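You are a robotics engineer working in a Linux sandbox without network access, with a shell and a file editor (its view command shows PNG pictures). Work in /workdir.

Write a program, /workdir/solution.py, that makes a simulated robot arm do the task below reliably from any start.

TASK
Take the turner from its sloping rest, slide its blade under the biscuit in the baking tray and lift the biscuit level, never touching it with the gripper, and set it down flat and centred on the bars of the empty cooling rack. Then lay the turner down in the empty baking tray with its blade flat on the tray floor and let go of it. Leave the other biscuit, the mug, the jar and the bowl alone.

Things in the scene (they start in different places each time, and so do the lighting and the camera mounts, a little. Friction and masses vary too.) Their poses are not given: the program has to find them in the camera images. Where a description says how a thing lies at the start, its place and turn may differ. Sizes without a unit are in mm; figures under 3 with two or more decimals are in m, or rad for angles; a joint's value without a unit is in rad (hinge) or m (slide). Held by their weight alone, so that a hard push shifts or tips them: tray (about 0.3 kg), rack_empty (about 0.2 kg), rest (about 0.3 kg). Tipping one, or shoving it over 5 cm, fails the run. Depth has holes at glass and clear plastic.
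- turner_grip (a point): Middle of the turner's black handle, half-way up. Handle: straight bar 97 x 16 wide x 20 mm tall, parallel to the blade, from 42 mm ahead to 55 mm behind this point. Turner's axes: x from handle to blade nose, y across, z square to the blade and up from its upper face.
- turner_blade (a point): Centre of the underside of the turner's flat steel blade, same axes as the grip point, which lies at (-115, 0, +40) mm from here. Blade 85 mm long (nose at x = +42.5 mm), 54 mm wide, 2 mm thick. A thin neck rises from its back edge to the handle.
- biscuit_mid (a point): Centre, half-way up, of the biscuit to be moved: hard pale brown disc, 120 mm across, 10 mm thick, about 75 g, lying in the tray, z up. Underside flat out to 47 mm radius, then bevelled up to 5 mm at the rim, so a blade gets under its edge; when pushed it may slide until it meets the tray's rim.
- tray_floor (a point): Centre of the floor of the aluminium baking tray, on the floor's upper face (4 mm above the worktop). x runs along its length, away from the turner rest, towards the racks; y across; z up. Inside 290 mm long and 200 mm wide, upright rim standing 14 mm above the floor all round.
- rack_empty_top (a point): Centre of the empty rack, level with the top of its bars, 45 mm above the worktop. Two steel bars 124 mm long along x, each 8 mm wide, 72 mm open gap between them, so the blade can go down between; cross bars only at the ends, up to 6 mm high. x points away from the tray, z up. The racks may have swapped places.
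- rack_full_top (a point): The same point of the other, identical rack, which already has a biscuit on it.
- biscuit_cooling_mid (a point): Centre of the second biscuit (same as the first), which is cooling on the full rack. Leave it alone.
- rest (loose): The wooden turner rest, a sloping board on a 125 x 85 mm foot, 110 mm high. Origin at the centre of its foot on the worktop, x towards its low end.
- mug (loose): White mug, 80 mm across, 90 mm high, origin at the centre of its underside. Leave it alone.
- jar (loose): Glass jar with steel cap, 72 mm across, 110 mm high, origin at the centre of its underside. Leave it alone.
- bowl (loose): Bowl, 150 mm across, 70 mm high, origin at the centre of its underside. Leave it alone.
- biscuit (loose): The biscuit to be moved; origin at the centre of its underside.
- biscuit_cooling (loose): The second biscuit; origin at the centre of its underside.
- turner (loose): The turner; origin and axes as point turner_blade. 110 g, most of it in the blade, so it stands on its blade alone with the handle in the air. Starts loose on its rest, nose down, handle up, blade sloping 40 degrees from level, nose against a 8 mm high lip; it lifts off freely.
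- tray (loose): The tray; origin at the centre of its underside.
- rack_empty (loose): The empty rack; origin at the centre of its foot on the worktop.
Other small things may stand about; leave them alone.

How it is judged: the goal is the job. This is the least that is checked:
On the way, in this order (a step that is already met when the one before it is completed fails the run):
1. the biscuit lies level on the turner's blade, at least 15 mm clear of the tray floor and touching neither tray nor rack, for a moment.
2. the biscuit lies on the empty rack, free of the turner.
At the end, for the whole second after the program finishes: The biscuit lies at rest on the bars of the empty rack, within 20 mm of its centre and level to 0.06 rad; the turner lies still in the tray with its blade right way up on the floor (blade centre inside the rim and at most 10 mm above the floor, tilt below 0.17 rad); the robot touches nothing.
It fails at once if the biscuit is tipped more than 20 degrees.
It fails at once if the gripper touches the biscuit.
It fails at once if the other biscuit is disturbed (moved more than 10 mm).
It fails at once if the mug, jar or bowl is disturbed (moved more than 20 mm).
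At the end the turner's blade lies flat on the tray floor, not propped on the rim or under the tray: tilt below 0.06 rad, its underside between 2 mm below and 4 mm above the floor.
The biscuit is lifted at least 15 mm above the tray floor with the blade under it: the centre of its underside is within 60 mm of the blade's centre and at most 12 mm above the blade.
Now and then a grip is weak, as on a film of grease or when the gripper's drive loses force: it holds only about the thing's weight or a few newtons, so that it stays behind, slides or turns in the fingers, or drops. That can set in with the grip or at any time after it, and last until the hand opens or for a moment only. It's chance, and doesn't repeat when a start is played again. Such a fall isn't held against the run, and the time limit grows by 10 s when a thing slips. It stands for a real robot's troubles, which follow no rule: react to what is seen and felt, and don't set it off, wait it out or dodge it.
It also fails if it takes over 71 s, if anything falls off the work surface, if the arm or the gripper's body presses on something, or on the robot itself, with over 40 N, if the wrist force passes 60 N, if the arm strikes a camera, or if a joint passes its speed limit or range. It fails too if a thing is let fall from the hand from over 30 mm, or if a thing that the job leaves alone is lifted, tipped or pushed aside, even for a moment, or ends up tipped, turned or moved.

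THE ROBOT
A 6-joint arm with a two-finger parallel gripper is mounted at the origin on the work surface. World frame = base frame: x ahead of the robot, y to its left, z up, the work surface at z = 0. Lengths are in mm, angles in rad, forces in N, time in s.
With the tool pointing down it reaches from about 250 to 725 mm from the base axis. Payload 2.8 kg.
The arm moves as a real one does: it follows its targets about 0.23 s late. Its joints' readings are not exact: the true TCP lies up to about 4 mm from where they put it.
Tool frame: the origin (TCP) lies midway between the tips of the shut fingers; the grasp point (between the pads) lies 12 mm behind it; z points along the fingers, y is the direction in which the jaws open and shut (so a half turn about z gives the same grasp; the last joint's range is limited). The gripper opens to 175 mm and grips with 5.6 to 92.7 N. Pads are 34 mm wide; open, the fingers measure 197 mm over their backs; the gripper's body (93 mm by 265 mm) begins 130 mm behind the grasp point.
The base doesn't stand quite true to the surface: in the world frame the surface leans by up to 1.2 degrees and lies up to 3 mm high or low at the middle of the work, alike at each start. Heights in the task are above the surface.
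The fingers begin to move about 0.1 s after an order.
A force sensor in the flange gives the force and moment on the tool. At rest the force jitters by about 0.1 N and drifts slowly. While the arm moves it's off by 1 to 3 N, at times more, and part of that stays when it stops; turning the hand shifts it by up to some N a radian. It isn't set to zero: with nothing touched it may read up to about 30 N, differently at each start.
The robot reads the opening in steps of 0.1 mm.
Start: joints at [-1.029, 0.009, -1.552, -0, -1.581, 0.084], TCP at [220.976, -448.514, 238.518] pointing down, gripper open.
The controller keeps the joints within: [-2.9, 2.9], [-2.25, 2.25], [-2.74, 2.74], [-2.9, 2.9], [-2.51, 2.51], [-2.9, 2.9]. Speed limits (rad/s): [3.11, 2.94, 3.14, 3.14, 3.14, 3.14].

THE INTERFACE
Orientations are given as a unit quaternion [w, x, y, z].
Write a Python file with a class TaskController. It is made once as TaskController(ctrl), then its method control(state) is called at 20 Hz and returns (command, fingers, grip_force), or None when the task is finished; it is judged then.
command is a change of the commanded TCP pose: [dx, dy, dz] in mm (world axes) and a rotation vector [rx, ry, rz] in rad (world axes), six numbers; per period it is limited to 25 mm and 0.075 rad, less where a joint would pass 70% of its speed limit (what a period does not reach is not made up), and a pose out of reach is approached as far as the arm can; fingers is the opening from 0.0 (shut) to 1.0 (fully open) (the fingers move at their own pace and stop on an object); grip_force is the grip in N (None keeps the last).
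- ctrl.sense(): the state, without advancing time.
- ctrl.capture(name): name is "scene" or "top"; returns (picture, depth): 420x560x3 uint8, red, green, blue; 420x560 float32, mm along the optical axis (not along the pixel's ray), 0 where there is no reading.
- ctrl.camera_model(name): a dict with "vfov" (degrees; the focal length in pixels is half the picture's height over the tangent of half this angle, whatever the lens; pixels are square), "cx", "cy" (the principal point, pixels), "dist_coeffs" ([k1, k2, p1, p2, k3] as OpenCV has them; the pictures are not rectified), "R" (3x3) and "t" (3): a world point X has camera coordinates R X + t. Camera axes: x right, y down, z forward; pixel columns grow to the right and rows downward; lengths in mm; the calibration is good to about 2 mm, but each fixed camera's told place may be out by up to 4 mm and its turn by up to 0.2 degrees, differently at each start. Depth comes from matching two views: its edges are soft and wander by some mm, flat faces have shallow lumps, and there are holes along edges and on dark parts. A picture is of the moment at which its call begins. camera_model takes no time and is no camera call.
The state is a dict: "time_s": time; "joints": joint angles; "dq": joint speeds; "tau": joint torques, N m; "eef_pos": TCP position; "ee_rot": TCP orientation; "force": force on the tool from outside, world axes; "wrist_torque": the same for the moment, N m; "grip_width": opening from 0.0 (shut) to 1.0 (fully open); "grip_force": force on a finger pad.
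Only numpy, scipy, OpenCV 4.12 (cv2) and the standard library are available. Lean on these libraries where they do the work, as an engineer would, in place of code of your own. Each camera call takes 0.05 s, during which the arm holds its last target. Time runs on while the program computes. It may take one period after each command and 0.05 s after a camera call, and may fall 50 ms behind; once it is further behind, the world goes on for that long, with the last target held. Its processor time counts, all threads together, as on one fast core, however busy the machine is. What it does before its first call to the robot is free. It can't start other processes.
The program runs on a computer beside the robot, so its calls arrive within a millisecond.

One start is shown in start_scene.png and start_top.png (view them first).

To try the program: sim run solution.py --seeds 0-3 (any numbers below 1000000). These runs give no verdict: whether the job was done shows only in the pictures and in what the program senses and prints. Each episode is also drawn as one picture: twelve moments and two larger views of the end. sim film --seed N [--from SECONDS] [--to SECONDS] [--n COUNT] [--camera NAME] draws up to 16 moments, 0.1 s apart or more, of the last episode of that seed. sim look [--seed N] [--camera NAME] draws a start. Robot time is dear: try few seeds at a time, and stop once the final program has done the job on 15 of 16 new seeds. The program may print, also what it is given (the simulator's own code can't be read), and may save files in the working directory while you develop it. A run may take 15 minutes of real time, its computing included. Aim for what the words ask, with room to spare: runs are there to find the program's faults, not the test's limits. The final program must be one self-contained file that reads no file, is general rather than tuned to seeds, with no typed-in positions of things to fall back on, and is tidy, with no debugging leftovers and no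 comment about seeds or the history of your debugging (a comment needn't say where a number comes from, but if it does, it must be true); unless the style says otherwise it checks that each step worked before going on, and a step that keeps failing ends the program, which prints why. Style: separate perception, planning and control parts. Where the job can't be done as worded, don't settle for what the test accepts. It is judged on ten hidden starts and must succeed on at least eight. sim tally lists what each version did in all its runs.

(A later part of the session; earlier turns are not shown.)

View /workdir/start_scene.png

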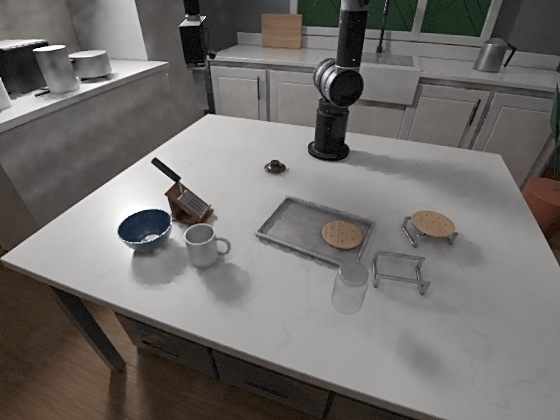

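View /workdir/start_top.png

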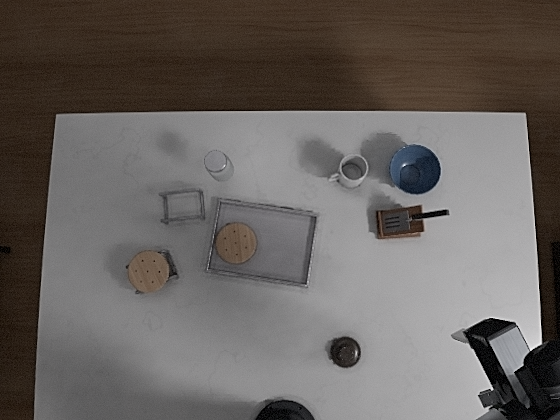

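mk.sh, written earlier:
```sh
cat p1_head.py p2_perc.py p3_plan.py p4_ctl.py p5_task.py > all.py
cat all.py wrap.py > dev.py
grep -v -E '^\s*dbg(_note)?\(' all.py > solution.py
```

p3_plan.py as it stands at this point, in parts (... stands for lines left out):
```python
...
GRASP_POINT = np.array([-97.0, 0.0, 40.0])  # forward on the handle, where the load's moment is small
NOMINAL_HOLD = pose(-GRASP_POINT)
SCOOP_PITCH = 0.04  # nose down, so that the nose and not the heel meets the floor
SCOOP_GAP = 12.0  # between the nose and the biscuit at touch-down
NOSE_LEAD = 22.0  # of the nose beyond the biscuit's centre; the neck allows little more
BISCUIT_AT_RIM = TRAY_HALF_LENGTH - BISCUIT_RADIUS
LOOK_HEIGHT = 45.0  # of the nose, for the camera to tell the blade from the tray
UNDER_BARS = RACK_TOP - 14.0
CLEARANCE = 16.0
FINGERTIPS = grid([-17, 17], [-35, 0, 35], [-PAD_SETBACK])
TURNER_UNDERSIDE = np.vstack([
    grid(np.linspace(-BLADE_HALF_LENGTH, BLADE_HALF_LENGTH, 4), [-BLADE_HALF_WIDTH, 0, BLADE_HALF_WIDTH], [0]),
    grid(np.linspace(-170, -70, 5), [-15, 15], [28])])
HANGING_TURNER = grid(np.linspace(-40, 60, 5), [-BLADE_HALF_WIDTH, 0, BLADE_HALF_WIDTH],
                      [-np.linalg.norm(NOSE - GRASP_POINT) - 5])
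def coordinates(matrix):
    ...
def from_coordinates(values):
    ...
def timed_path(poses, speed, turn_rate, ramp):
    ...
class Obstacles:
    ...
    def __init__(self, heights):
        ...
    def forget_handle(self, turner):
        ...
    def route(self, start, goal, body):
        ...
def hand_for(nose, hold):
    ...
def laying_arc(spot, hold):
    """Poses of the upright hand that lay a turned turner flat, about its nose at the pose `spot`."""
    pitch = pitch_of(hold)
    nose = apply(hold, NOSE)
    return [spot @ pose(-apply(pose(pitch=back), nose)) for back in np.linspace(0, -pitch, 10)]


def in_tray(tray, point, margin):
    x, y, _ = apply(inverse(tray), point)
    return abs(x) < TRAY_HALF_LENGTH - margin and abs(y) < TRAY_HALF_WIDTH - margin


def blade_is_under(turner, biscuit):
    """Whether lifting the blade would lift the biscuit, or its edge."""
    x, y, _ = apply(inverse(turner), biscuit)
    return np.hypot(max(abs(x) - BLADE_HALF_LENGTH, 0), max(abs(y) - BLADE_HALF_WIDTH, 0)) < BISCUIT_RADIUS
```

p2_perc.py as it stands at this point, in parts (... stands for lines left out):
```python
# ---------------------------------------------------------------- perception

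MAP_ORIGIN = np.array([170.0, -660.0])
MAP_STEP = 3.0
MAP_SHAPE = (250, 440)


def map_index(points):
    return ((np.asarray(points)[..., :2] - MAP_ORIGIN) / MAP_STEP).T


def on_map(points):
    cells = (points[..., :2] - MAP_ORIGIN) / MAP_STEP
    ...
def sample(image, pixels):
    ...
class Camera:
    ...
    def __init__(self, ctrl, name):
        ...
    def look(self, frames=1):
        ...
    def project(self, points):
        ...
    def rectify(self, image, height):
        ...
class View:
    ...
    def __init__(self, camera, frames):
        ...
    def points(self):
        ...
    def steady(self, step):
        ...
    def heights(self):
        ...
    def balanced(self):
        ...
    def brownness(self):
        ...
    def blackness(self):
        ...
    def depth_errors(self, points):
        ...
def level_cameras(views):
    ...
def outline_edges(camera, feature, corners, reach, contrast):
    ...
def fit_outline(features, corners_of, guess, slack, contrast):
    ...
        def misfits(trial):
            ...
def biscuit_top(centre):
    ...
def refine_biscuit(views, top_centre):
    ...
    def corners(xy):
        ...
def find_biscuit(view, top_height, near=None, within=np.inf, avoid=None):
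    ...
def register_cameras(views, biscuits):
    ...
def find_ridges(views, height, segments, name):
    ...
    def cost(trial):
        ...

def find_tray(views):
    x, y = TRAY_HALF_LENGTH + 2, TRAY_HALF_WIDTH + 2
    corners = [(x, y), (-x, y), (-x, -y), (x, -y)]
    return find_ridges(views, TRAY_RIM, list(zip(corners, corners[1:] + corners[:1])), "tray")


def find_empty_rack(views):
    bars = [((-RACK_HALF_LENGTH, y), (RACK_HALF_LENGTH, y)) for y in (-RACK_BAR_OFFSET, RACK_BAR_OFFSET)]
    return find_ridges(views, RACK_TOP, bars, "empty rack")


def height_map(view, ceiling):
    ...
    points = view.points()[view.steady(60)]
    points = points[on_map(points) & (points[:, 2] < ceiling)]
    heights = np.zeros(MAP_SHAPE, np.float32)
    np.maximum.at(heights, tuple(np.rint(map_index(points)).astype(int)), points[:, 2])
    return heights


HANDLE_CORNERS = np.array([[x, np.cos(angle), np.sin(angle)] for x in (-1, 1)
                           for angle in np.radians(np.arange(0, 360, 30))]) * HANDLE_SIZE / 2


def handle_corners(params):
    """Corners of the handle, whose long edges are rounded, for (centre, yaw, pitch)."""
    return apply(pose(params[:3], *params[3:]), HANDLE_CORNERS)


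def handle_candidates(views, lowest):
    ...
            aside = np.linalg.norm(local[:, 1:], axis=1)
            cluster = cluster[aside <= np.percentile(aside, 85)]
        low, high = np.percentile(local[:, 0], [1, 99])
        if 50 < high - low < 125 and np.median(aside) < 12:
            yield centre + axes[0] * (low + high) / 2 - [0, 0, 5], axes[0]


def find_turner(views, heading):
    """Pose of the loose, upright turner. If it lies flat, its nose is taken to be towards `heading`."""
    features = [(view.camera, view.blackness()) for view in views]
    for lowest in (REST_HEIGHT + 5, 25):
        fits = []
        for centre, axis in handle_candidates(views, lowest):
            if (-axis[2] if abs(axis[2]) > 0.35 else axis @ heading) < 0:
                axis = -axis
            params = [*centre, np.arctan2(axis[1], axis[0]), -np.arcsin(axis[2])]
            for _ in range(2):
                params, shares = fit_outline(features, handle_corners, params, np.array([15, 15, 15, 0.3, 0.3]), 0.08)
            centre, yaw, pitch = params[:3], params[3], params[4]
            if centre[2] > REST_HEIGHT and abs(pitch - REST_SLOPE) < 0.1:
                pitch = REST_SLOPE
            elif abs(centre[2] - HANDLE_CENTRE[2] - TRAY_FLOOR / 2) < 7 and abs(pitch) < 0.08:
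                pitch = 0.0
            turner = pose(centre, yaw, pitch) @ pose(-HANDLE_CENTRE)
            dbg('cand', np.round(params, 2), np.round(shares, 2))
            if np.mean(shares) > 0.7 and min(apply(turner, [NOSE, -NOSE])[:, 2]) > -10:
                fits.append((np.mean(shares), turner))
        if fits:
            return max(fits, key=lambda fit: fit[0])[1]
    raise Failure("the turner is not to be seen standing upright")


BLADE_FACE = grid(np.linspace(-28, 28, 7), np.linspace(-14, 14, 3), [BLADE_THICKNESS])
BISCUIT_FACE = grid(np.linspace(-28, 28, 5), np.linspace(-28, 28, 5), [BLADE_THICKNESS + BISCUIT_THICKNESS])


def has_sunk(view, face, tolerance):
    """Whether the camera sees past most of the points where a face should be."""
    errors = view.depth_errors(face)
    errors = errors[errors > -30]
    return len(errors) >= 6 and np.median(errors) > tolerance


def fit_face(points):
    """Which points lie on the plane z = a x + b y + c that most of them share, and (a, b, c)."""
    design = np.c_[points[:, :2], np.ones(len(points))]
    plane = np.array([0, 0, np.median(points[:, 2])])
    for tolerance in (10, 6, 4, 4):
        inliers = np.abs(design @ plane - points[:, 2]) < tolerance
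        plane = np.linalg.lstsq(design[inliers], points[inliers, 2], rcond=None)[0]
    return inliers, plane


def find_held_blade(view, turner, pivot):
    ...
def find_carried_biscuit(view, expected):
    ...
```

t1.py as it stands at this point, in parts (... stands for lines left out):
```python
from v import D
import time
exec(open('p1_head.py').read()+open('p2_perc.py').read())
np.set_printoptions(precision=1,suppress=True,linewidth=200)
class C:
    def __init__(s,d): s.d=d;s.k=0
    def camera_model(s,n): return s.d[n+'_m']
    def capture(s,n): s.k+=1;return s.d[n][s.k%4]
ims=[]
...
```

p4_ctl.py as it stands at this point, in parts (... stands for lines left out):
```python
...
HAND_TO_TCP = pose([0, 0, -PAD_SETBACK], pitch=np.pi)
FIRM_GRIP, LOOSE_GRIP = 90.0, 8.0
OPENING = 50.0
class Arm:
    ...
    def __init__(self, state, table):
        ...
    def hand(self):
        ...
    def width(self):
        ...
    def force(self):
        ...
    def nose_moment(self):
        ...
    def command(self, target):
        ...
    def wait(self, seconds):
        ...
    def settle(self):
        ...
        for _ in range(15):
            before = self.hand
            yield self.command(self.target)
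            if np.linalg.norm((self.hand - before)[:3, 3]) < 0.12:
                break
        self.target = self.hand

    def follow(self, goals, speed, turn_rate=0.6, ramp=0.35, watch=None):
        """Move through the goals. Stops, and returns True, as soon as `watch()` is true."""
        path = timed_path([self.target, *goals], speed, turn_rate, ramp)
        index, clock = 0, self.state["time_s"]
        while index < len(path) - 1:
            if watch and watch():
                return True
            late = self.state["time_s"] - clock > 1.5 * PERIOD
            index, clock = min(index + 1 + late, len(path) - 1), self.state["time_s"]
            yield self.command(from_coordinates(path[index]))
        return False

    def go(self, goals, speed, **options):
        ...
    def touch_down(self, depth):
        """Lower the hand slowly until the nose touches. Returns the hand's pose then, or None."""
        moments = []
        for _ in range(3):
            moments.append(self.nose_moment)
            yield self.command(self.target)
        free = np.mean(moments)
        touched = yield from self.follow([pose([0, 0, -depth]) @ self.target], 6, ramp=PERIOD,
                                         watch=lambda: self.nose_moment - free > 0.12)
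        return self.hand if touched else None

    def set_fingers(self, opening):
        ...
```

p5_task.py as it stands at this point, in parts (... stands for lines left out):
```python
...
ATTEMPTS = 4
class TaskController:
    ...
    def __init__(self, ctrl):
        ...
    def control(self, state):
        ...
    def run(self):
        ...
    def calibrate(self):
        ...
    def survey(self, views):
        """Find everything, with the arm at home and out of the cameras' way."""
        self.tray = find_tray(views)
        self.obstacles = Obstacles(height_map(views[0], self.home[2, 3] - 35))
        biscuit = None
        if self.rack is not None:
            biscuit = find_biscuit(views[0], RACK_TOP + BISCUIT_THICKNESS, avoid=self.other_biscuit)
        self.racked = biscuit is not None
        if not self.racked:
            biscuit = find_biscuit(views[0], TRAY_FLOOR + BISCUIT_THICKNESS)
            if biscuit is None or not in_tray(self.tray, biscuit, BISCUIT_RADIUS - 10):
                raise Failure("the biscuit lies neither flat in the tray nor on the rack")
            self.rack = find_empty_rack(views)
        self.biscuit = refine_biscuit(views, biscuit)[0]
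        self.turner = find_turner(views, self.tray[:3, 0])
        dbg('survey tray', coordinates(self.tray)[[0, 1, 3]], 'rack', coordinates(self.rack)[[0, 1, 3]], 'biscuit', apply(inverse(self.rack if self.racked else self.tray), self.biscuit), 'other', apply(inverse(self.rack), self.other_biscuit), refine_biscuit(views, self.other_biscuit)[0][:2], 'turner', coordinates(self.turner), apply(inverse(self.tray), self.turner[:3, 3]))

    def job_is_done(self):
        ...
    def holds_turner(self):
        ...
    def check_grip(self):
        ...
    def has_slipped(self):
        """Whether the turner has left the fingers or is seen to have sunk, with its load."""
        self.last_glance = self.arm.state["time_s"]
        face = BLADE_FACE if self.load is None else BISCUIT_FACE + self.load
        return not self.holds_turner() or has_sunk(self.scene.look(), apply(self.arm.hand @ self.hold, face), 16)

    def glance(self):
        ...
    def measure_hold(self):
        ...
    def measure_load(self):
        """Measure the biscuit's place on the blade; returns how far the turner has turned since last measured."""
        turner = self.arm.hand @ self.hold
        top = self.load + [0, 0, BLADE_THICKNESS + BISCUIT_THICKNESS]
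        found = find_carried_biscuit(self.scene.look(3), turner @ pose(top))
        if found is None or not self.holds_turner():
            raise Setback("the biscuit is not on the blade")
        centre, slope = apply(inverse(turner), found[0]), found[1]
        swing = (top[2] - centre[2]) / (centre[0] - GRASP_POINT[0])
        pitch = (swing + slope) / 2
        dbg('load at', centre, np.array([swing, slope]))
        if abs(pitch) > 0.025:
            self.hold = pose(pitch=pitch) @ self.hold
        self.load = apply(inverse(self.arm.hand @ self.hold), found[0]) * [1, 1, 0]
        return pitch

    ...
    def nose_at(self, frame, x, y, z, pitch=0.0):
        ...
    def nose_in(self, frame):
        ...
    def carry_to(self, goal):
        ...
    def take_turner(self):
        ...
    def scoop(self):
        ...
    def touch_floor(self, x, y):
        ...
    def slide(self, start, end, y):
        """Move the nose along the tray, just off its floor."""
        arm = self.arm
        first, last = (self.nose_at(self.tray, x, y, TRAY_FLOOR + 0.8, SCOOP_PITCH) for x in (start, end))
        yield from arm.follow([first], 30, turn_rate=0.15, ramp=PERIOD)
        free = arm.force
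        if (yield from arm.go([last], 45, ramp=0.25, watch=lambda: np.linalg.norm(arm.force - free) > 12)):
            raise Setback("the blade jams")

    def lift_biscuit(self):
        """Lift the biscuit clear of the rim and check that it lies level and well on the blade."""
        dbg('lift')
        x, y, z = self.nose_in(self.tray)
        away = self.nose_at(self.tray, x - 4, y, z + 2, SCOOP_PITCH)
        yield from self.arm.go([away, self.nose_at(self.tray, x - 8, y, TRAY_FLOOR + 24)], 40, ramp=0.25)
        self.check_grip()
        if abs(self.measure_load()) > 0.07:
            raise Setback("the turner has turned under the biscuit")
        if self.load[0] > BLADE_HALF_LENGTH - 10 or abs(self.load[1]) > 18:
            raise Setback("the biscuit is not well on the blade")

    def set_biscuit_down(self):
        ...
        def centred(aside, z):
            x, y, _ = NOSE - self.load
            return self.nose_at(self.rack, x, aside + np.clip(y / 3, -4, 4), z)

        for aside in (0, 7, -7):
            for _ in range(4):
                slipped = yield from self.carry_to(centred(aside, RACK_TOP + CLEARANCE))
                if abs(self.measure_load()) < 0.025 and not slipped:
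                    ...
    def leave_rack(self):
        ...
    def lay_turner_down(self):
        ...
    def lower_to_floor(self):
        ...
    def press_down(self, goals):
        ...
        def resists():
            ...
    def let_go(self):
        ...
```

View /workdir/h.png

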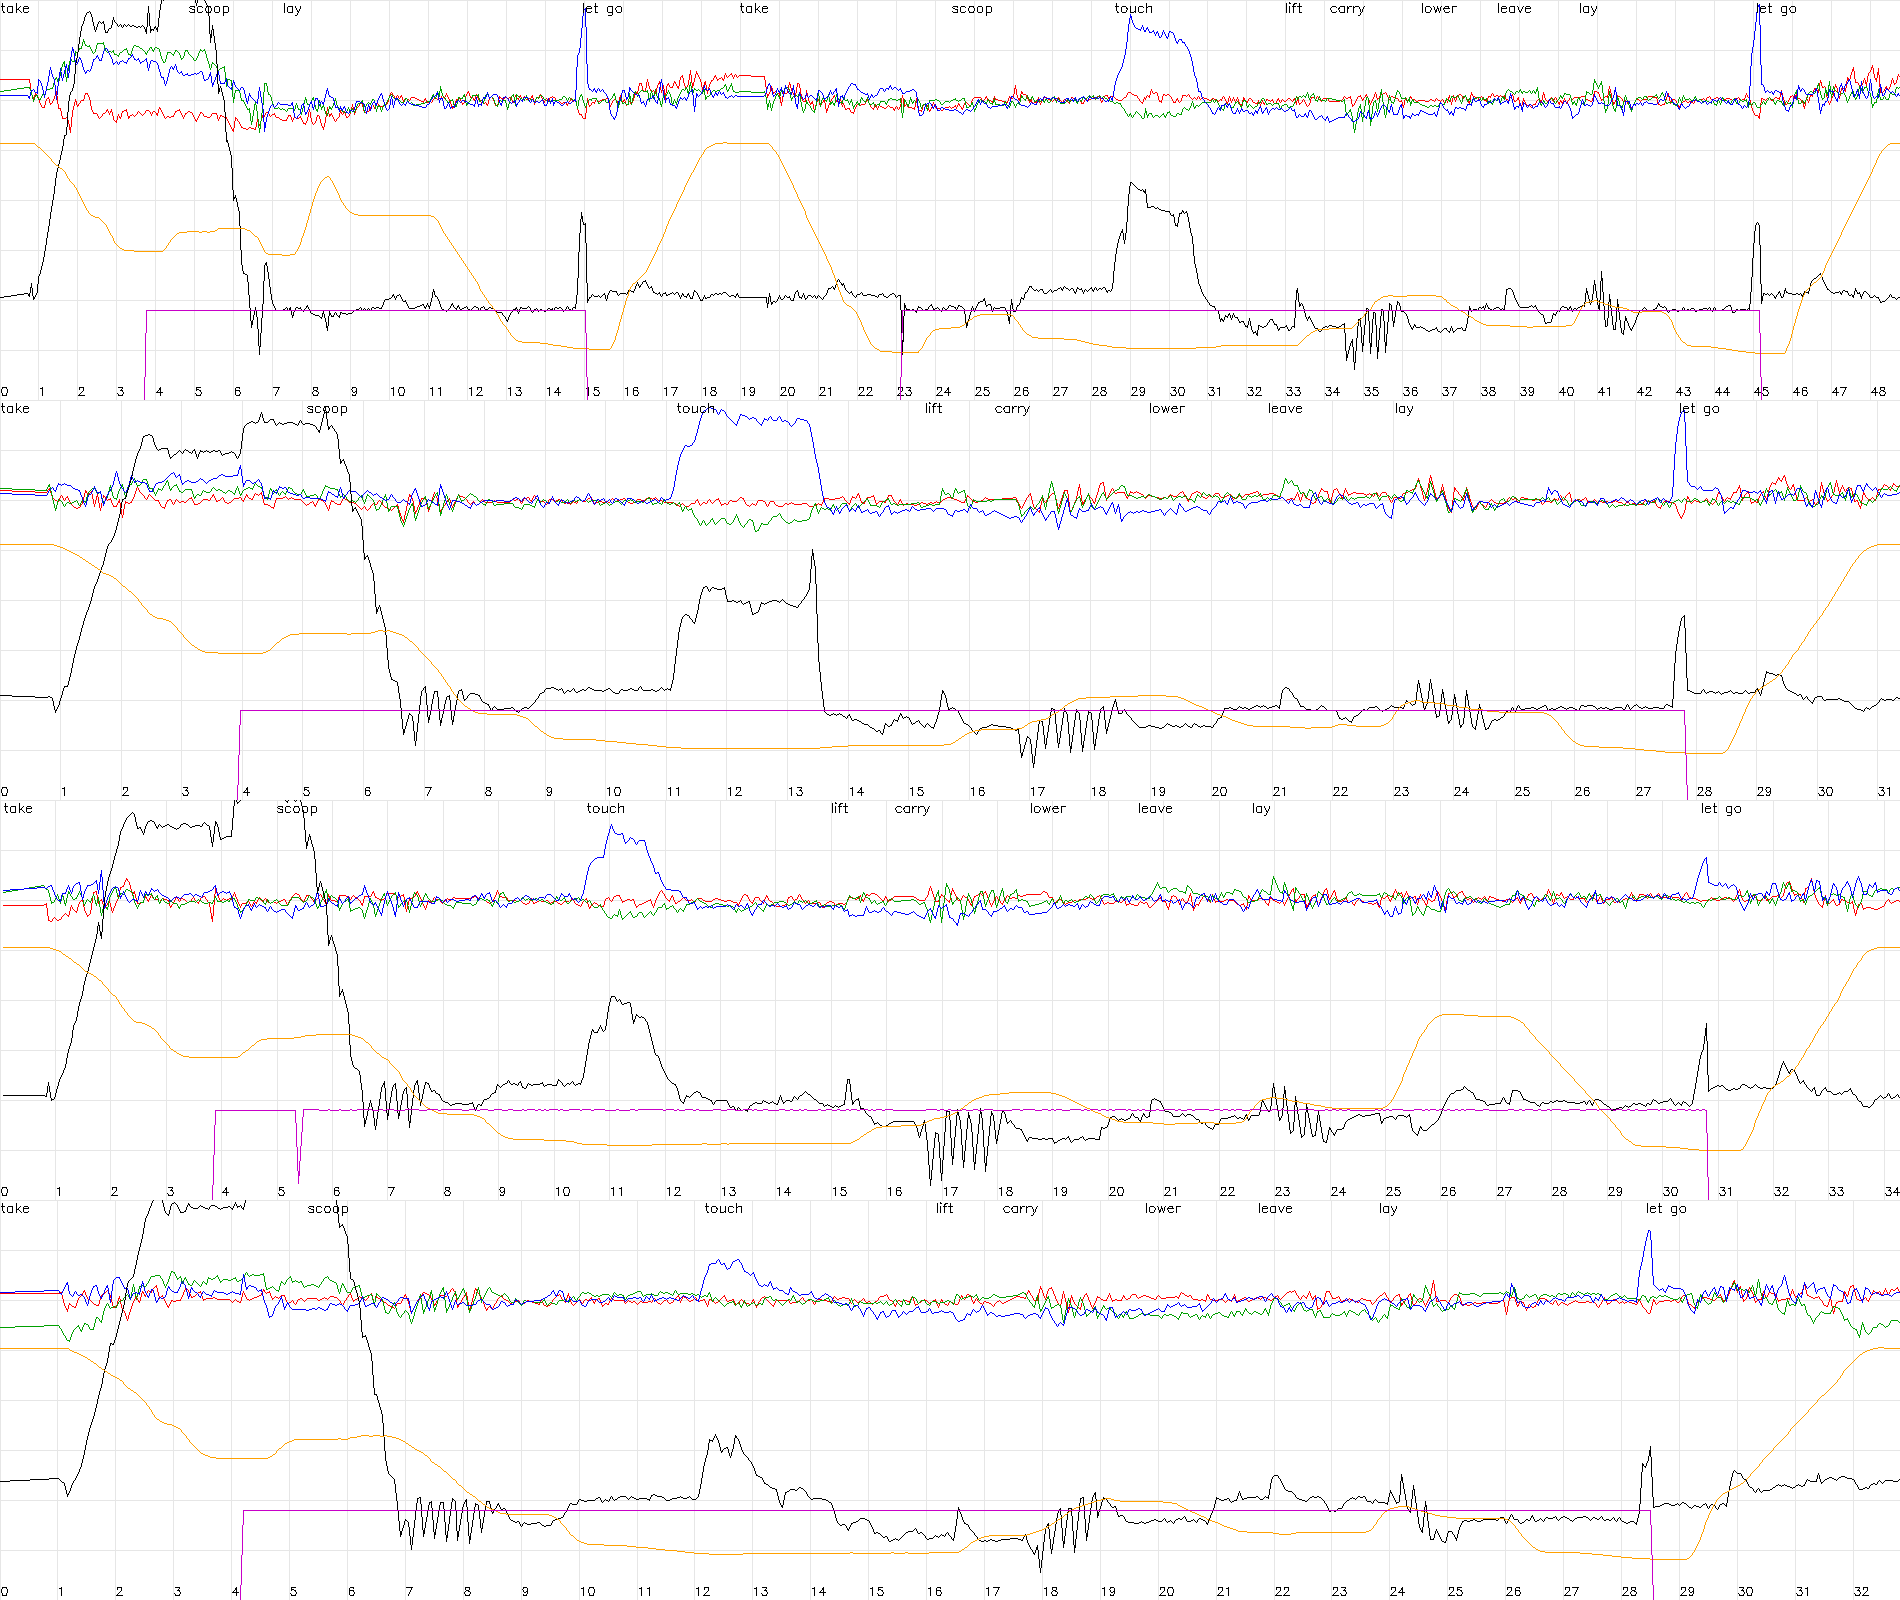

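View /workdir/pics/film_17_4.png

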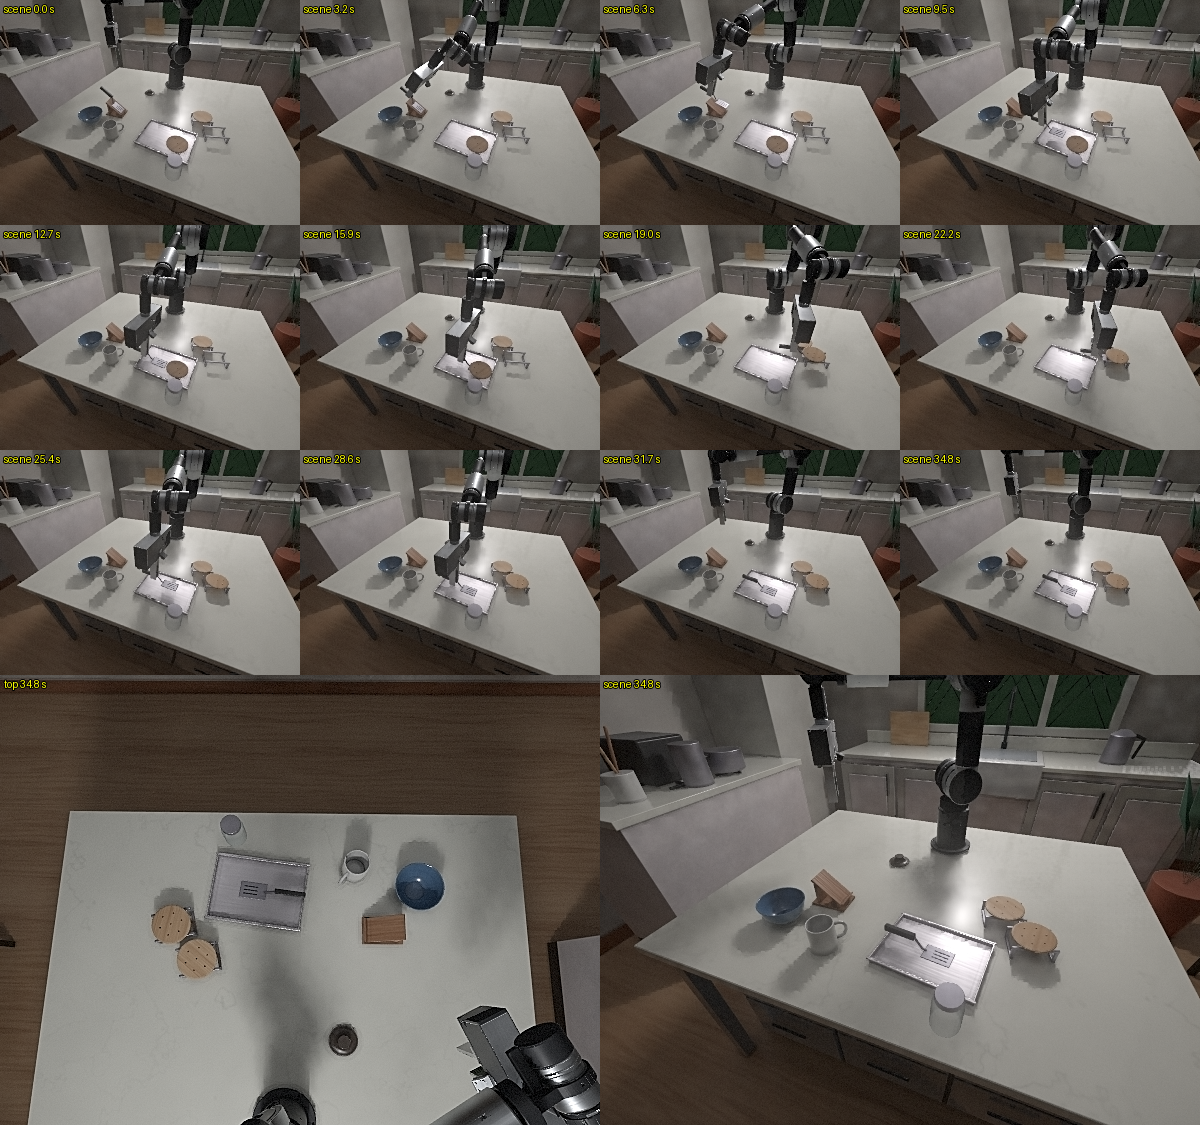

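```bash
cd /workdir; cat > pr.py <<'E'
import pickle,sys,numpy as np
np.set_printoptions(precision=2,suppress=True,linewidth=200)
L=pickle.load(open('logs/%s.pkl'%sys.argv[1],'rb'));a,b,k=map(float,sys.argv[2:5]);i=0
for e in L:
    if e[0]=='state':S=e[2]
    if e[0]=='note' and 'cmd' in e[2] and a<e[1]<b:
        i+=1
        if i%k==0: c,m=e[2]['cmd'],e[2]['meas'];print('%.2f'%e[1],c[:3],m[:3],(m-c)[3:]*100,S['force'],'%.2f %.1f %.1f'%(e[2]['m'],S['grip_width']*175,S['grip_force']))
E
python3 pr.py 1747237 10.8 14.6 2; echo; python3 pr.py 1747858 28.2 31.4 2
```

```text
10.87 [ 492.46 -200.52   52.58] [ 492.35 -200.34   53.87] [0.02 0.02 0.03] [ -1.51  -5.54 -17.35] 0.05 15.7 90.0
10.97 [ 492.46 -200.52   51.98] [ 492.35 -200.33   53.26] [0.02 0.02 0.03] [ -1.61  -5.25 -17.19] 0.05 15.7 90.0
11.07 [ 492.46 -200.52   51.38] [ 492.37 -200.35   52.69] [0.03 0.02 0.02] [ -1.67  -5.76 -16.97] 0.05 15.7 90.0
11.17 [ 492.34 -200.4    52.57] [ 492.4  -200.37   52.19] [0.1  0.03 0.03] [ -1.87  -5.87 -14.31] 0.24 15.7 90.0
11.27 [ 492.36 -199.92   52.96] [ 492.49 -200.42   51.91] [0.12 0.03 0.02] [ -1.8   -6.48 -12.11] 0.41 15.7 90.0
11.37 [ 492.63 -197.69   52.96] [ 492.46 -200.41   51.89] [0.09 0.03 0.02] [ -2.11  -6.34 -11.72] 0.42 15.7 90.0
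11.47 [ 493.12 -193.67   52.96] [ 492.49 -200.06   51.81] [-0.    0.03  0.03] [ -1.75  -6.98 -11.27] 0.38 15.7 90.0
11.57 [ 493.67 -189.2    52.96] [ 492.63 -198.56   51.48] [-0.05  0.02  0.09] [-1.94 -7.86 -9.07] 0.52 15.7 90.0
11.67 [ 494.21 -184.73   52.96] [ 493.02 -195.76   51.36] [-0.06  0.02  0.11] [-1.79 -7.89 -8.  ] 0.57 15.7 90.0
11.77 [ 494.76 -180.26   52.96] [ 493.53 -191.98   51.44] [-0.04  0.03  0.1 ] [-1.72 -7.18 -7.95] 0.56 15.7 90.0
11.87 [ 495.3  -175.8    52.96] [ 494.05 -187.69   51.44] [-0.03  0.03  0.1 ] [-1.23 -7.5  -8.52] 0.55 15.7 90.0
11.97 [ 495.85 -171.33   52.96] [ 494.56 -183.29   51.42] [-0.02  0.02  0.11] [-1.72 -7.13 -8.23] 0.56 15.7 90.0
12.07 [ 496.39 -166.86   52.96] [ 495.11 -178.89   51.44] [-0.01  0.04  0.11] [-1.5  -7.74 -9.03] 0.49 15.7 90.0
12.17 [ 496.93 -162.4    52.96] [ 495.65 -174.46   51.43] [-0.01  0.04  0.11] [-1.57 -6.79 -9.62] 0.49 15.7 90.0
12.27 [ 497.48 -157.93   52.96] [ 496.2  -169.98   51.41] [-0.01  0.04  0.11] [-1.28 -8.05 -8.64] 0.48 15.7 90.0
12.37 [ 498.02 -153.46   52.96] [ 496.79 -165.5    51.43] [-0.01  0.03  0.1 ] [-2.02 -7.26 -9.07] 0.49 15.7 90.0
12.47 [ 498.57 -149.     52.96] [ 497.33 -161.08   51.41] [-0.    0.05  0.1 ] [-1.92 -8.44 -8.98] 0.43 15.7 90.0
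12.57 [ 498.97 -145.67   52.96] [ 497.92 -156.6    51.43] [-0.01  0.04  0.09] [-1.41 -7.69 -9.61] 0.49 15.7 90.0
12.67 [ 499.16 -144.13   52.96] [ 498.51 -152.15   51.4 ] [0.   0.03 0.07] [-2.04 -7.75 -9.15] 0.49 15.7 90.0
12.77 [ 499.17 -144.03   52.96] [ 498.99 -148.36   51.38] [0.03 0.02 0.07] [-1.57 -7.03 -9.13] 0.50 15.7 90.0
12.87 [ 499.17 -144.03   52.96] [ 499.34 -145.89   51.39] [0.05 0.02 0.06] [-2.05 -6.65 -8.73] 0.49 15.7 90.0
12.97 [ 499.17 -144.03   52.96] [ 499.47 -144.68   51.38] [0.05 0.01 0.06] [-1.71 -7.52 -9.11] 0.49 15.7 90.0
13.07 [ 499.17 -144.03   52.96] [ 499.53 -144.24   51.36] [0.03 0.01 0.06] [-1.7  -7.54 -9.71] 0.47 15.7 90.0
13.17 [ 499.2  -144.03   52.83] [ 499.55 -144.09   51.37] [0.01 0.01 0.05] [-1.9  -7.51 -8.9 ] 0.46 15.7 90.0
13.37 [ 499.23 -143.58   52.96] [ 499.52 -144.06   51.38] [0.01 0.03 0.06] [-2.09 -7.18 -9.56] 0.55 15.7 90.0
13.47 [ 499.5  -141.35   52.96] [ 499.54 -144.01   51.73] [ 0.02  0.03 -0.01] [ -1.99  -5.69 -12.71] 0.65 15.7 90.0
13.57 [ 499.99 -137.33   52.96] [ 499.5  -143.59   52.15] [-0.    0.03 -0.07] [ -1.96  -6.09 -15.93] 0.07 15.7 90.0
13.67 [ 500.53 -132.86   52.96] [ 499.06 -142.01   52.65] [-0.02  0.03  0.01] [ -1.28  -6.23 -17.89] -0.07 15.7 90.0
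13.77 [ 501.08 -128.39   52.96] [ 499.22 -139.03   53.18] [-0.02  0.03  0.02] [ -1.31  -5.8  -18.58] -0.07 15.7 90.0
13.87 [ 501.62 -123.93   52.96] [ 499.8  -135.06   53.68] [ 0.01  0.02 -0.02] [ -1.24  -6.1  -18.42] -0.07 15.7 90.0
13.97 [ 502.16 -119.46   52.96] [ 500.36 -130.75   53.98] [ 0.03  0.01 -0.04] [ -1.59  -5.68 -17.54] -0.10 15.7 90.0
14.07 [ 502.71 -114.99   52.96] [ 500.91 -126.33   54.11] [ 0.03 -0.   -0.04] [ -1.1   -6.01 -17.92] -0.10 15.7 90.0
14.17 [ 503.25 -110.52   52.96] [ 501.42 -121.89   54.16] [ 0.02 -0.01 -0.04] [ -0.75  -6.05 -17.67] -0.10 15.7 90.0
14.27 [ 503.8  -106.06   52.96] [ 501.94 -117.45   54.19] [ 0.01 -0.02 -0.04] [ -1.79  -5.45 -18.27] -0.12 15.7 90.0
14.37 [ 504.34 -101.59   52.96] [ 502.47 -112.97   54.2 ] [-0.   -0.03 -0.03] [ -1.19  -5.91 -18.4 ] -0.14 15.7 90.0
14.47 [504.88 -97.12  52.96] [ 502.98 -108.66   54.22] [ 0.02  0.01 -0.03] [ -1.83  -5.91 -18.22] -0.16 15.7 90.0
14.57 [505.43 -92.66  52.96] [ 503.52 -104.22   54.25] [ 0.01  0.01 -0.03] [ -1.53  -5.61 -18.35] -0.17 15.7 90.0

28.26 [ 622.76 -211.51   53.28] [ 622.71 -211.32   54.61] [0.02 0.02 0.01] [ -0.59 -11.58  -5.2 ] 0.06 15.6 90.0
28.36 [ 622.76 -211.51   52.68] [ 622.72 -211.32   54.02] [0.02 0.02 0.01] [  0.12 -11.55  -5.46] 0.06 15.6 90.0
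28.46 [ 622.76 -211.51   52.08] [ 622.69 -211.27   53.4 ] [0.02 0.01 0.01] [ -0.13 -11.8   -5.46] 0.05 15.6 90.0
28.56 [ 622.76 -211.51   51.48] [ 622.7  -211.27   52.79] [0.02 0.01 0.01] [ -0.   -11.91  -5.41] 0.07 15.6 90.0
28.66 [ 622.49 -211.36   53.35] [ 622.72 -211.4    52.31] [ 0.09 -0.01 -0.01] [ -0.26 -12.02  -3.35] 0.26 15.6 90.0
28.76 [ 622.31 -210.02   53.35] [ 622.72 -211.43   52.2 ] [ 0.08 -0.   -0.01] [ -0.41 -12.08  -2.38] 0.34 15.6 90.0
28.86 [ 621.89 -206.9    53.35] [ 622.65 -211.4    52.15] [0.02 0.02 0.01] [ -0.07 -12.64  -1.06] 0.29 15.6 90.0
28.96 [ 621.29 -202.44   53.35] [ 622.28 -210.51   51.64] [-0.02 -0.01  0.11] [  0.46 -13.34   1.94] 0.51 15.6 90.0
29.06 [ 620.68 -197.98   53.35] [ 621.69 -208.25   51.45] [-0.04 -0.04  0.21] [  0.23 -13.45   2.45] 0.59 15.6 90.0
29.16 [ 620.08 -193.52   53.35] [ 621.1  -204.75   51.51] [-0.02 -0.05  0.25] [  0.1  -12.9    1.79] 0.57 15.6 90.0
29.26 [ 619.48 -189.06   53.35] [ 620.52 -200.64   51.51] [-0.01 -0.05  0.25] [ -0.44 -13.27   1.56] 0.55 15.6 90.0
29.36 [ 618.88 -184.6    53.35] [ 619.94 -196.29   51.51] [-0.   -0.06  0.26] [ -0.01 -13.43   1.5 ] 0.55 15.6 90.0
29.46 [ 618.27 -180.15   53.35] [ 619.34 -191.86   51.5 ] [ 0.01 -0.05  0.26] [  0.1  -13.48   1.89] 0.47 15.6 90.0
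29.56 [ 617.67 -175.69   53.35] [ 618.76 -187.46   51.52] [ 0.01 -0.05  0.26] [  0.75 -13.1    1.42] 0.48 15.6 90.0
29.66 [ 617.07 -171.23   53.35] [ 618.13 -183.04   51.49] [ 0.02 -0.04  0.27] [  0.42 -13.25   1.12] 0.47 15.6 90.0
29.76 [ 616.46 -166.77   53.35] [ 617.54 -178.57   51.5 ] [ 0.01 -0.04  0.26] [ -0.48 -13.46   0.85] 0.46 15.6 90.0
29.86 [ 615.86 -162.31   53.35] [ 616.94 -174.11   51.49] [ 0.01 -0.04  0.26] [  0.28 -13.07   1.57] 0.46 15.6 90.0
29.96 [ 615.26 -157.85   53.35] [ 616.31 -169.66   51.48] [ 0.01 -0.04  0.27] [  0.26 -13.01   0.78] 0.45 15.6 90.0
30.06 [ 614.66 -153.39   53.35] [ 615.71 -165.17   51.47] [ 0.02 -0.04  0.27] [ -0.06 -13.26   1.4 ] 0.43 15.6 90.0
30.16 [ 614.07 -149.07   53.35] [ 615.09 -160.76   51.47] [ 0.02 -0.03  0.28] [ -0.59 -13.42   0.72] 0.38 15.6 90.0
30.26 [ 613.69 -146.22   53.35] [ 614.49 -156.3    51.47] [ 0.02 -0.03  0.28] [ -0.52 -13.17   0.7 ] 0.44 15.6 90.0
30.36 [ 613.55 -145.16   53.35] [ 613.9  -151.96   51.45] [ 0.03 -0.05  0.28] [  0.14 -12.71   0.43] 0.46 15.6 90.0
30.46 [ 613.55 -145.16   53.35] [ 613.45 -148.44   51.45] [ 0.05 -0.06  0.28] [  0.06 -12.7    0.03] 0.45 15.6 90.0
30.56 [ 613.55 -145.16   53.35] [ 613.18 -146.33   51.61] [ 0.06 -0.06  0.25] [ -0.08 -12.51  -0.88] 0.35 15.6 90.0
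30.66 [ 613.55 -145.16   53.35] [ 613.06 -145.54   51.91] [ 0.05 -0.02  0.21] [ -0.04 -12.53  -2.9 ] 0.20 15.6 90.0
30.76 [ 613.55 -145.16   53.35] [ 613.   -145.29   52.13] [ 0.03 -0.01  0.18] [ -0.   -12.33  -4.52] 0.10 15.6 90.0
30.86 [ 613.55 -145.16   53.35] [ 612.97 -145.18   52.29] [ 0.02 -0.    0.16] [ -0.07 -11.95  -5.2 ] 0.04 15.6 90.0
31.11 [ 613.36 -143.83   53.35] [ 613.13 -145.06   52.68] [0.03 0.01 0.1 ] [ -0.19 -11.72  -6.75] -0.03 15.6 90.0
31.21 [ 612.94 -140.7    53.35] [ 613.32 -144.99   53.13] [0.01 0.03 0.03] [ -0.27 -11.66  -6.46] -0.05 15.6 90.0
31.31 [ 612.34 -136.24   53.35] [ 613.7  -144.25   53.84] [-0.02  0.06 -0.08] [ -0.3  -12.49  -6.4 ] -0.10 15.6 90.0
```

```bash
cd /workdir; cat > ed.py <<'E'
def edit(f,*pairs):
    s=open(f).read()
    for a,b in zip(pairs[::2],pairs[1::2]):
        assert s.count(a)==1,(s.count(a),a)
        s=s.replace(a,b)
    open(f,'w').write(s)
E
python3 - <<'E'
from ed import edit
IT='''def in_tray(tray, point, margin):
    x, y, _ = apply(inverse(tray), point)
    return abs(x) < TRAY_HALF_LENGTH - margin and abs(y) < TRAY_HALF_WIDTH - margin


'''
FACES='''BLADE_FACE = grid(np.linspace(-28, 28, 7), np.linspace(-14, 14, 3), [BLADE_THICKNESS])
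BISCUIT_FACE = grid(np.linspace(-28, 28, 5), np.linspace(-28, 28, 5), [BLADE_THICKNESS + BISCUIT_THICKNESS])
'''
edit('p3_plan.py',IT,'')
s=open('p2_perc.py').read()
a=s.index('HANDLE_CORNERS = ');b=s.index('def handle_corners');HC=s[a:b]
a=s.index('def has_sunk');b=s.index('def fit_face');HS=s[a:b]
edit('p2_perc.py',HC,'',FACES+'\n\n','',
'MAP_SHAPE = (250, 440)\n','MAP_SHAPE = (250, 440)\n\n'+HC.rstrip()+'\n'+FACES,
'def find_empty_rack',IT+'def find_empty_rack',
HS,'',
'def find_turner(views, heading):\n    """Pose of the loose, upright turner. If it lies flat, its nose is taken to be towards `heading`."""',
'''def sinkage(view, turner, face):
    """How far below the points `face` of the turner the seen surface lies; 0 if they are hidden."""
    points = apply(turner, face)
    sight = view.camera.pose[:3, 3] - points.mean(axis=0)
    gaps = view.depth_errors(points) * abs(sight @ turner[:3, 2] / (sight @ view.camera.pose[:3, 2]))
    gaps = gaps[gaps > -20]
    return np.median(gaps) if len(gaps) >= 6 else 0.0


def settled_turner(views, tray, centre, yaw, pitch):
    """The turner's pose from its handle's, made exact if it lies on its rest or flat."""
    if centre[2] > REST_HEIGHT and abs(pitch - REST_SLOPE) < 0.1:
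        turner = pose(centre, yaw, REST_SLOPE) @ pose(-HANDLE_CENTRE)
        gap = np.mean([sinkage(view, turner, BLADE_FACE) for view in views])
        dbg('gap', [round(sinkage(view, turner, BLADE_FACE), 1) for view in views])
        return turner @ pose([0, 0, -np.clip(gap, -6, 6)])
    turner = pose(centre, yaw, pitch) @ pose(-HANDLE_CENTRE)
    support = TRAY_FLOOR if in_tray(tray, turner[:3, 3], 0) else 0.0
    if abs(centre[2] - HANDLE_CENTRE[2] - support) < 7 and abs(pitch) < 0.07:
        return pose([*centre[:2], support + HANDLE_CENTRE[2]], yaw) @ pose(-HANDLE_CENTRE)
    return turner


def find_turner(views, tray):
    """Pose of the loose, upright turner. If it lies flat, its nose is taken to point the tray's way."""''',
'axis @ heading','axis @ tray[:3, 0]',
'''            centre, yaw, pitch = params[:3], params[3], params[4]
            if centre[2] > REST_HEIGHT and abs(pitch - REST_SLOPE) < 0.1:
                pitch = REST_SLOPE
            elif abs(centre[2] - HANDLE_CENTRE[2] - TRAY_FLOOR / 2) < 7 and abs(pitch) < 0.08:
                pitch = 0.0
            turner = pose(centre, yaw, pitch) @ pose(-HANDLE_CENTRE)
            dbg('cand', np.round(params, 2), np.round(shares, 2))
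''','''            turner = settled_turner(views, tray, params[:3], *params[3:])
            dbg('cand', np.round(params, 2), np.round(shares, 2)) if np.mean(shares) > 0.6 else 0
''')
edit('p4_ctl.py',
'''ramp=0.35, watch=None):
        """Move through the goals. Stops, and returns True, as soon as `watch()` is true."""''','''ramp=0.35, watch=None, keep_height=False):
        """Move through the goals. Stops, and returns True, as soon as `watch()` is true.

        With `keep_height`, feedback takes out the height error that the joints' friction leaves.
        """''',
'''            yield self.command(from_coordinates(path[index]))''','''            if keep_height:
                trim += 0.12 * (path[index, 2] - self.hand[2, 3])
            yield self.command(pose([0, 0, trim]) @ from_coordinates(path[index]))''',
'index, clock = 0, self.state["time_s"]','index, clock, trim = 0, self.state["time_s"], 0.0',
'@ self.target], 6,','@ self.target], 5,')
edit('p5_task.py',
'find_turner(views, self.tray[:3, 0])','find_turner(views, self.tray)',
'has_sunk(self.scene.look(), apply(self.arm.hand @ self.hold, face), 16)','sinkage(self.scene.look(), self.arm.hand @ self.hold, face) > 11',
'''        """Measure the biscuit's place on the blade; returns how far the turner has turned since last measured."""''',
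'''        """Measure the biscuit's place on the blade, and correct the hold by its slope and height.

        Returns whether the biscuit was level and at the height expected.
        """''',
'''        centre, slope = apply(inverse(turner), found[0]), found[1]
        swing = (top[2] - centre[2]) / (centre[0] - GRASP_POINT[0])
        pitch = (swing + slope) / 2
        dbg('load at', centre, np.array([swing, slope]))
        if abs(pitch) > 0.025:
            self.hold = pose(pitch=pitch) @ self.hold
        self.load = apply(inverse(self.arm.hand @ self.hold), found[0]) * [1, 1, 0]
        return pitch
''','''        centre, slope = apply(inverse(turner), found[0]), found[1]
        rise = centre[2] - top[2]
        dbg('load at', centre, np.array([slope]))
        as_expected = abs(slope) < 0.045 and abs(rise) < 4
        if not as_expected:
            self.hold = self.hold @ pose(centre, pitch=slope) @ pose([0, 0, rise] - centre)
        self.load = centre * [1, 1, 0]
        return as_expected
''',
'''TRAY_FLOOR + 0.8, SCOOP_PITCH''','''TRAY_FLOOR + 0.6, SCOOP_PITCH''',
'''        if (yield from arm.go([last], 45, ramp=0.25, watch=lambda: np.linalg.norm(arm.force - free) > 12)):''',
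'''        if (yield from arm.go([last], 40, ramp=0.25, keep_height=True,
                              watch=lambda: np.linalg.norm(arm.force - free) > 15)):''',
'''        if abs(self.measure_load()) > 0.07:
            raise''','''        expected = (self.arm.hand @ self.hold)[2, 3]
        self.measure_load()
        if abs((self.arm.hand @ self.hold)[2, 3] - expected) > 7:
            raise''',
'if abs(self.measure_load()) < 0.025 and not slipped:','if self.measure_load() and not slipped:',
'np.clip(y / 3, -4, 4)','np.clip(y / 2, -4, 4)')
E
cat > inj.sh <<'E'
# name phase delay duration force
sh mk.sh; cp dev.py inj_$1.py; cat >> inj_$1.py <<F
_I={'t':None,'done':False}
def inject(s,st,o):
    if _I['t'] is None:
        for e in s.r.log[-12:]:
            if e[0]=='dbg' and e[2][0]=='$2': _I['t']=e[1]+$3
    if _I['t'] is not None and not _I['done'] and st['time_s']>=_I['t'] and (o[1]==0 or 'on' in _I):
        if 'on' not in _I: _I['on']=st['time_s'];dbg('INJECT')
        if o[1]>0 or st['time_s']>_I['on']+$4: _I['done']=True;return o
        return o[0],o[1],$5
    return o
_c=TaskController.control
def _spoof(s,st):
    if 'on' in _I and (not _I['done'] or st['time_s']<_I['on']+$4+.2) and st['grip_force']>0: st=dict(st,grip_force=90.)
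    return _c(s,st)
TaskController.control=_spoof
F
E
sh inj.sh A take 0 99 5.6; sh inj.sh B scoop 1.8 99 5.6; sh inj.sh C touch 1 99 5.6; sh inj.sh D carry 1.0 99 12
(sim run inj_A.py --seeds 5-5; sim run inj_B.py --seeds 6-6; sim run inj_C.py --seeds 7-7; sim run inj_D.py --seeds 8-8) | grep -v -E "route z| blade | load [0-9]"
```

```text
seed 5: ran (51.32 s, 0.77 s of it while the program computed)
  peaks (forces smoothed over 0.04 s; joint_speed as a share of its limit): {'wrist_N': 7.3, 'joint_speed': 0.48}
  printed:
    0.0 gap [np.float64(-1.9), np.float64(-0.3)]
    0.0 cand [ 574.93 -391.88  159.06    1.42    0.79] [1.   0.67]
    0.0 survey tray [559.19 -48.06   1.51] rack [539.83 332.75   1.66] biscuit [46.11 -8.11 14.  ] other [-152.86 -108.14   55.  ] [662.38 190.51] turner [ 585.11 -324.58   51.16    1.42    0.7     0.  ] [-274.31  -43.47   51.16]
    0.0 take
    3.5 INJECT
    4.9 scoop
    Setback at 7.0 s: the turner has slipped in the fingers.
    7.0 lay
    10.6 hold [-10.83  -2.82 -22.04] [0.23 0.22]
    14.8 let go
    18.2 cand [ 545.91 -245.36   45.84    1.51    0.01] [0.92 0.98]
    18.2 survey tray [559.35 -48.1    1.51] rack [539.93 332.23   1.66] biscuit [46.19 -7.58 14.  ] other [-152.55 -107.79   55.  ] [662.31 190.58] turner [ 553.07 -124.07    4.      1.51    0.      0.  ] [-76.22   1.38   4.  ]
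    18.2 take
    23.3 scoop
    24.3 hold [ 1.   -2.9  -0.42] [0.   0.01]
    27.3 touch -0.5417407671977941
    29.9 halfway [82.29 -8.13 14.4 ] 0.014845685868252875
    32.1 lift
    33.2 load at [17.53 -5.18 11.16] [0.01]
    33.2 carry
    36.2 load at [17.59 -3.17 11.94] [0.02]
    36.2 lower
    38.1 leave
    40.2 lay
    42.6 hold [-0.54 -2.17 -1.36] [0.01 0.  ]
    45.5 let go
    49.3 cand [ 553.23 -150.64   45.65    1.5    -0.  ] [1.   0.89]
    49.3 survey tray [559.35 -48.17   1.5 ] rack [539.93 332.23   1.66] biscuit [ 0.03 -2.14 55.  ] other [-152.55 -107.79   55.  ] [662.43 190.51] turner [561.96 -29.45   4.     1.5    0.     0.  ] [18.85 -1.37  4.  ]
    Done: the biscuit lies 2 mm from the rack's centre and the turner flat in the tray.
    log /workdir/logs/1773089 t 49.3
seed 5 drawn, picture: /workdir/pics/film_18_5.png
1 run
seed 6: ran (49.8 s, 0.75 s of it while the program computed)
  peaks (forces smoothed over 0.04 s; joint_speed as a share of its limit): {'wrist_N': 6.47, 'joint_speed': 0.5}
  printed:
    0.0 gap [np.float64(2.4), np.float64(2.4)]
    0.0 cand [ 530.52 -454.01  163.36    1.72    0.7 ] [1.   0.88]
    0.0 survey tray [476.85  69.49   1.54] rack [371.46 334.03   1.74] biscuit [82.41  7.9  14.  ] other [ -33.29 -155.26   55.  ] [532.23 326.84] turner [ 520.51 -388.94   52.8     1.72    0.7     0.  ] [-456.59  -59.91   52.8 ]
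    0.0 take
    4.6 scoop
    6.4 INJECT
    8.8 hold [-1.67 -2.54 -4.53] [0.05 0.03]
    Setback at 13.4 s: the floor is not felt through the turner.
    14.2 let go
    18.1 cand [464.46 -77.77  45.98   1.53  -0.02] [0.94 0.93]
    18.1 survey tray [476.72  69.5    1.54] rack [371.33 334.45   1.74] biscuit [82.18  7.48 14.  ] other [ -32.55 -155.57   55.  ] [532.35 326.91] turner [469.34  43.63   4.     1.53   0.     0.  ] [-26.09   6.55   4.  ]
    18.1 take
    23.3 scoop
    24.2 hold [ 1.67 -2.43 -0.88] [0.   0.02]
    27.6 touch -1.4201455657076836
    29.3 halfway [87.8   7.33 14.16] 0.04028304452662499
    31.5 lift
    32.6 load at [23.65 -1.88 10.17] [0.01]
    32.6 carry
    35.0 load at [21.15  1.14 11.18] [0.02]
    35.0 lower
    37.0 leave
    39.1 lay
    40.9 hold [ 1.94 -2.66 -1.2 ] [0.   0.01]
    43.8 let go
    47.7 cand [474.61 -35.37  46.06   1.54  -0.01] [0.96 0.96]
    47.7 survey tray [476.9   69.27   1.54] rack [371.33 334.45   1.74] biscuit [-1.09 -2.09 55.  ] other [ -32.55 -155.57   55.  ] [532.12 327.54] turner [478.28  86.07   4.     1.54   0.     0.  ] [16.84 -0.8   4.  ]
    Done: the biscuit lies 2 mm from the rack's centre and the turner flat in the tray.
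    log /workdir/logs/1785274 t 47.7
seed 6 drawn, picture: /workdir/pics/film_19_6.png
1 run
seed 7: ran (48.69 s, 0.79 s of it while the program computed)
  peaks (forces smoothed over 0.04 s; joint_speed as a share of its limit): {'wrist_N': 11.82, 'joint_speed': 0.51}
  printed:
    0.1 gap [np.float64(2.1), np.float64(4.1)]
    0.1 cand [ 423.17 -447.02  164.01    1.26    0.71] [1. 1.]
    0.1 survey tray [444.25  27.72   1.49] rack [401.79 378.37   1.9 ] biscuit [54.78 22.64 14.  ] other [ -32.64 -137.83   55.  ] [545.6  392.78] turner [ 442.91 -384.71   52.89    1.26    0.7     0.  ] [-411.21  -31.68   52.89]
    0.1 take
    5.0 scoop
    8.8 hold [-0.89  2.18 -1.17] [ 0.01 -0.02]
    12.0 touch -1.1229396133022593
    13.0 INJECT
    14.3 halfway [84.22 24.53 14.77] 0.030858307979302647
    16.6 lift
    17.7 load at [23.06  5.97 -7.95] [0.15]
    Setback at 17.7 s: the turner has turned under the biscuit.
    19.3 let go
    23.3 cand [418.71 -34.33  42.62   1.49  -0.02] [1.   0.93]
    23.3 survey tray [444.1   27.53   1.49] rack [401.82 378.1    1.9 ] biscuit [84.2  27.43 14.  ] other [ -33.24 -137.67   55.  ] [545.48 392.82] turner [428.04  86.81   4.     1.49   0.     0.  ] [57.83 20.66  4.  ]
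    23.3 take
    27.5 scoop
    28.8 halfway [84.43 26.81 18.22] 0.053227119665158196
    29.8 lift
    31.0 load at [19.33  5.13 11.6 ] [0.03]
    31.0 carry
    33.8 load at [19.26  2.77 11.44] [0.02]
    33.8 lower
    35.7 leave
    37.8 lay
    40.3 hold [ 0.62  0.07 -0.68] [ 0.   -0.01]
    43.1 let go
    46.9 cand [436.95 -76.27  45.23   1.51  -0.04] [1.   0.91]
    46.9 survey tray [444.12  27.58   1.49] rack [401.82 378.1    1.9 ] biscuit [ 1.02  0.46 55.  ] other [ -33.24 -137.67   55.  ] [544.34 392.59] turner [444.75  44.98   4.     1.51   0.     0.  ] [17.39  0.76  4.  ]
    Done: the biscuit lies 1 mm from the rack's centre and the turner flat in the tray.
    log /workdir/logs/1794622 t 46.9
seed 7 drawn, picture: /workdir/pics/film_20_7.png
1 run
seed 8: ran (50.14 s, 1.29 s of it while the program computed)
  peaks (forces smoothed over 0.04 s; joint_speed as a share of its limit): {'wrist_N': 7.04, 'joint_speed': 0.53}
  printed:
    0.0 gap [np.float64(2.2), np.float64(1.0)]
    0.0 cand [ 499.62 -432.61  162.46    1.35    0.72] [0.98 1.  ]
    0.0 survey tray [514.49 -34.39   1.66] rack [655.19 294.11   1.81] biscuit [73.84 -8.09 14.  ] other [ 81.9  218.04  55.  ] [423.77 323.24] turner [ 514.39 -367.93   52.51    1.35    0.7    -0.  ] [-332.32   28.45   52.51]
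    0.0 take
    4.9 scoop
    8.4 hold [-2.84 -4.5  -1.83] [0.03 0.01]
    11.7 touch -1.4576496337852736
    Setback at 13.6 s: the biscuit is lost from sight.
    14.4 let go
    18.4 cand [ 531.72 -145.59   44.76    1.64   -0.02] [1.   0.98]
    18.4 survey tray [514.45 -34.46   1.66] rack [655.18 294.24   1.81] biscuit [82.89 -7.35 14.  ] other [ 81.23 218.26  55.  ] [423.76 323.35] turner [522.73 -24.42   4.     1.64   0.     0.  ] [ 9.3 -9.1  4. ]
    18.4 take
    22.6 scoop
    Setback at 23.6 s: the biscuit is lost from sight.
    24.4 let go
    28.3 cand [ 537.18 -142.28   44.97    1.65   -0.01] [1.   0.98]
    28.3 survey tray [514.59 -34.46   1.66] rack [655.11 294.2    1.81] biscuit [82.42 -7.92 14.  ] other [ 81.7  218.01  55.  ] [423.7 323.1] turner [527.27 -21.19   4.     1.65   0.     0.  ] [ 12.13 -13.78   4.  ]
    28.3 take
    32.4 scoop
    Setback at 33.5 s: the biscuit is lost from sight.
    34.3 let go
    38.2 cand [ 541.29 -140.55   44.91    1.65   -0.01] [1. 1.]
    38.2 survey tray [514.04 -34.35   1.65] rack [655.01 294.42   1.82] biscuit [82.23 -7.63 14.  ] other [ 82.92 217.42  55.  ] [423.86 323.21] turner [531.65 -19.43   4.     1.65   0.     0.  ] [ 13.39 -18.79   4.  ]
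    38.2 take
    42.5 scoop
    Setback at 43.5 s: the biscuit is lost from sight.
    44.4 let go
    48.2 cand [ 545.37 -137.99   44.94    1.65   -0.01] [1. 1.]
    48.2 survey tray [514.57 -34.25   1.66] rack [655.03 294.2    1.81] biscuit [82.3  -7.42 14.  ] other [ 81.52 218.    55.  ] [423.81 323.01] turner [536.15 -16.84   4.     1.65   0.     0.  ] [ 15.47 -23.01   4.  ]
    Giving up: the job is not done after 4 attempts.
    log /workdir/logs/1808660 t 48.2
seed 8 drawn, picture: /workdir/pics/film_21_8.png
1 run
```

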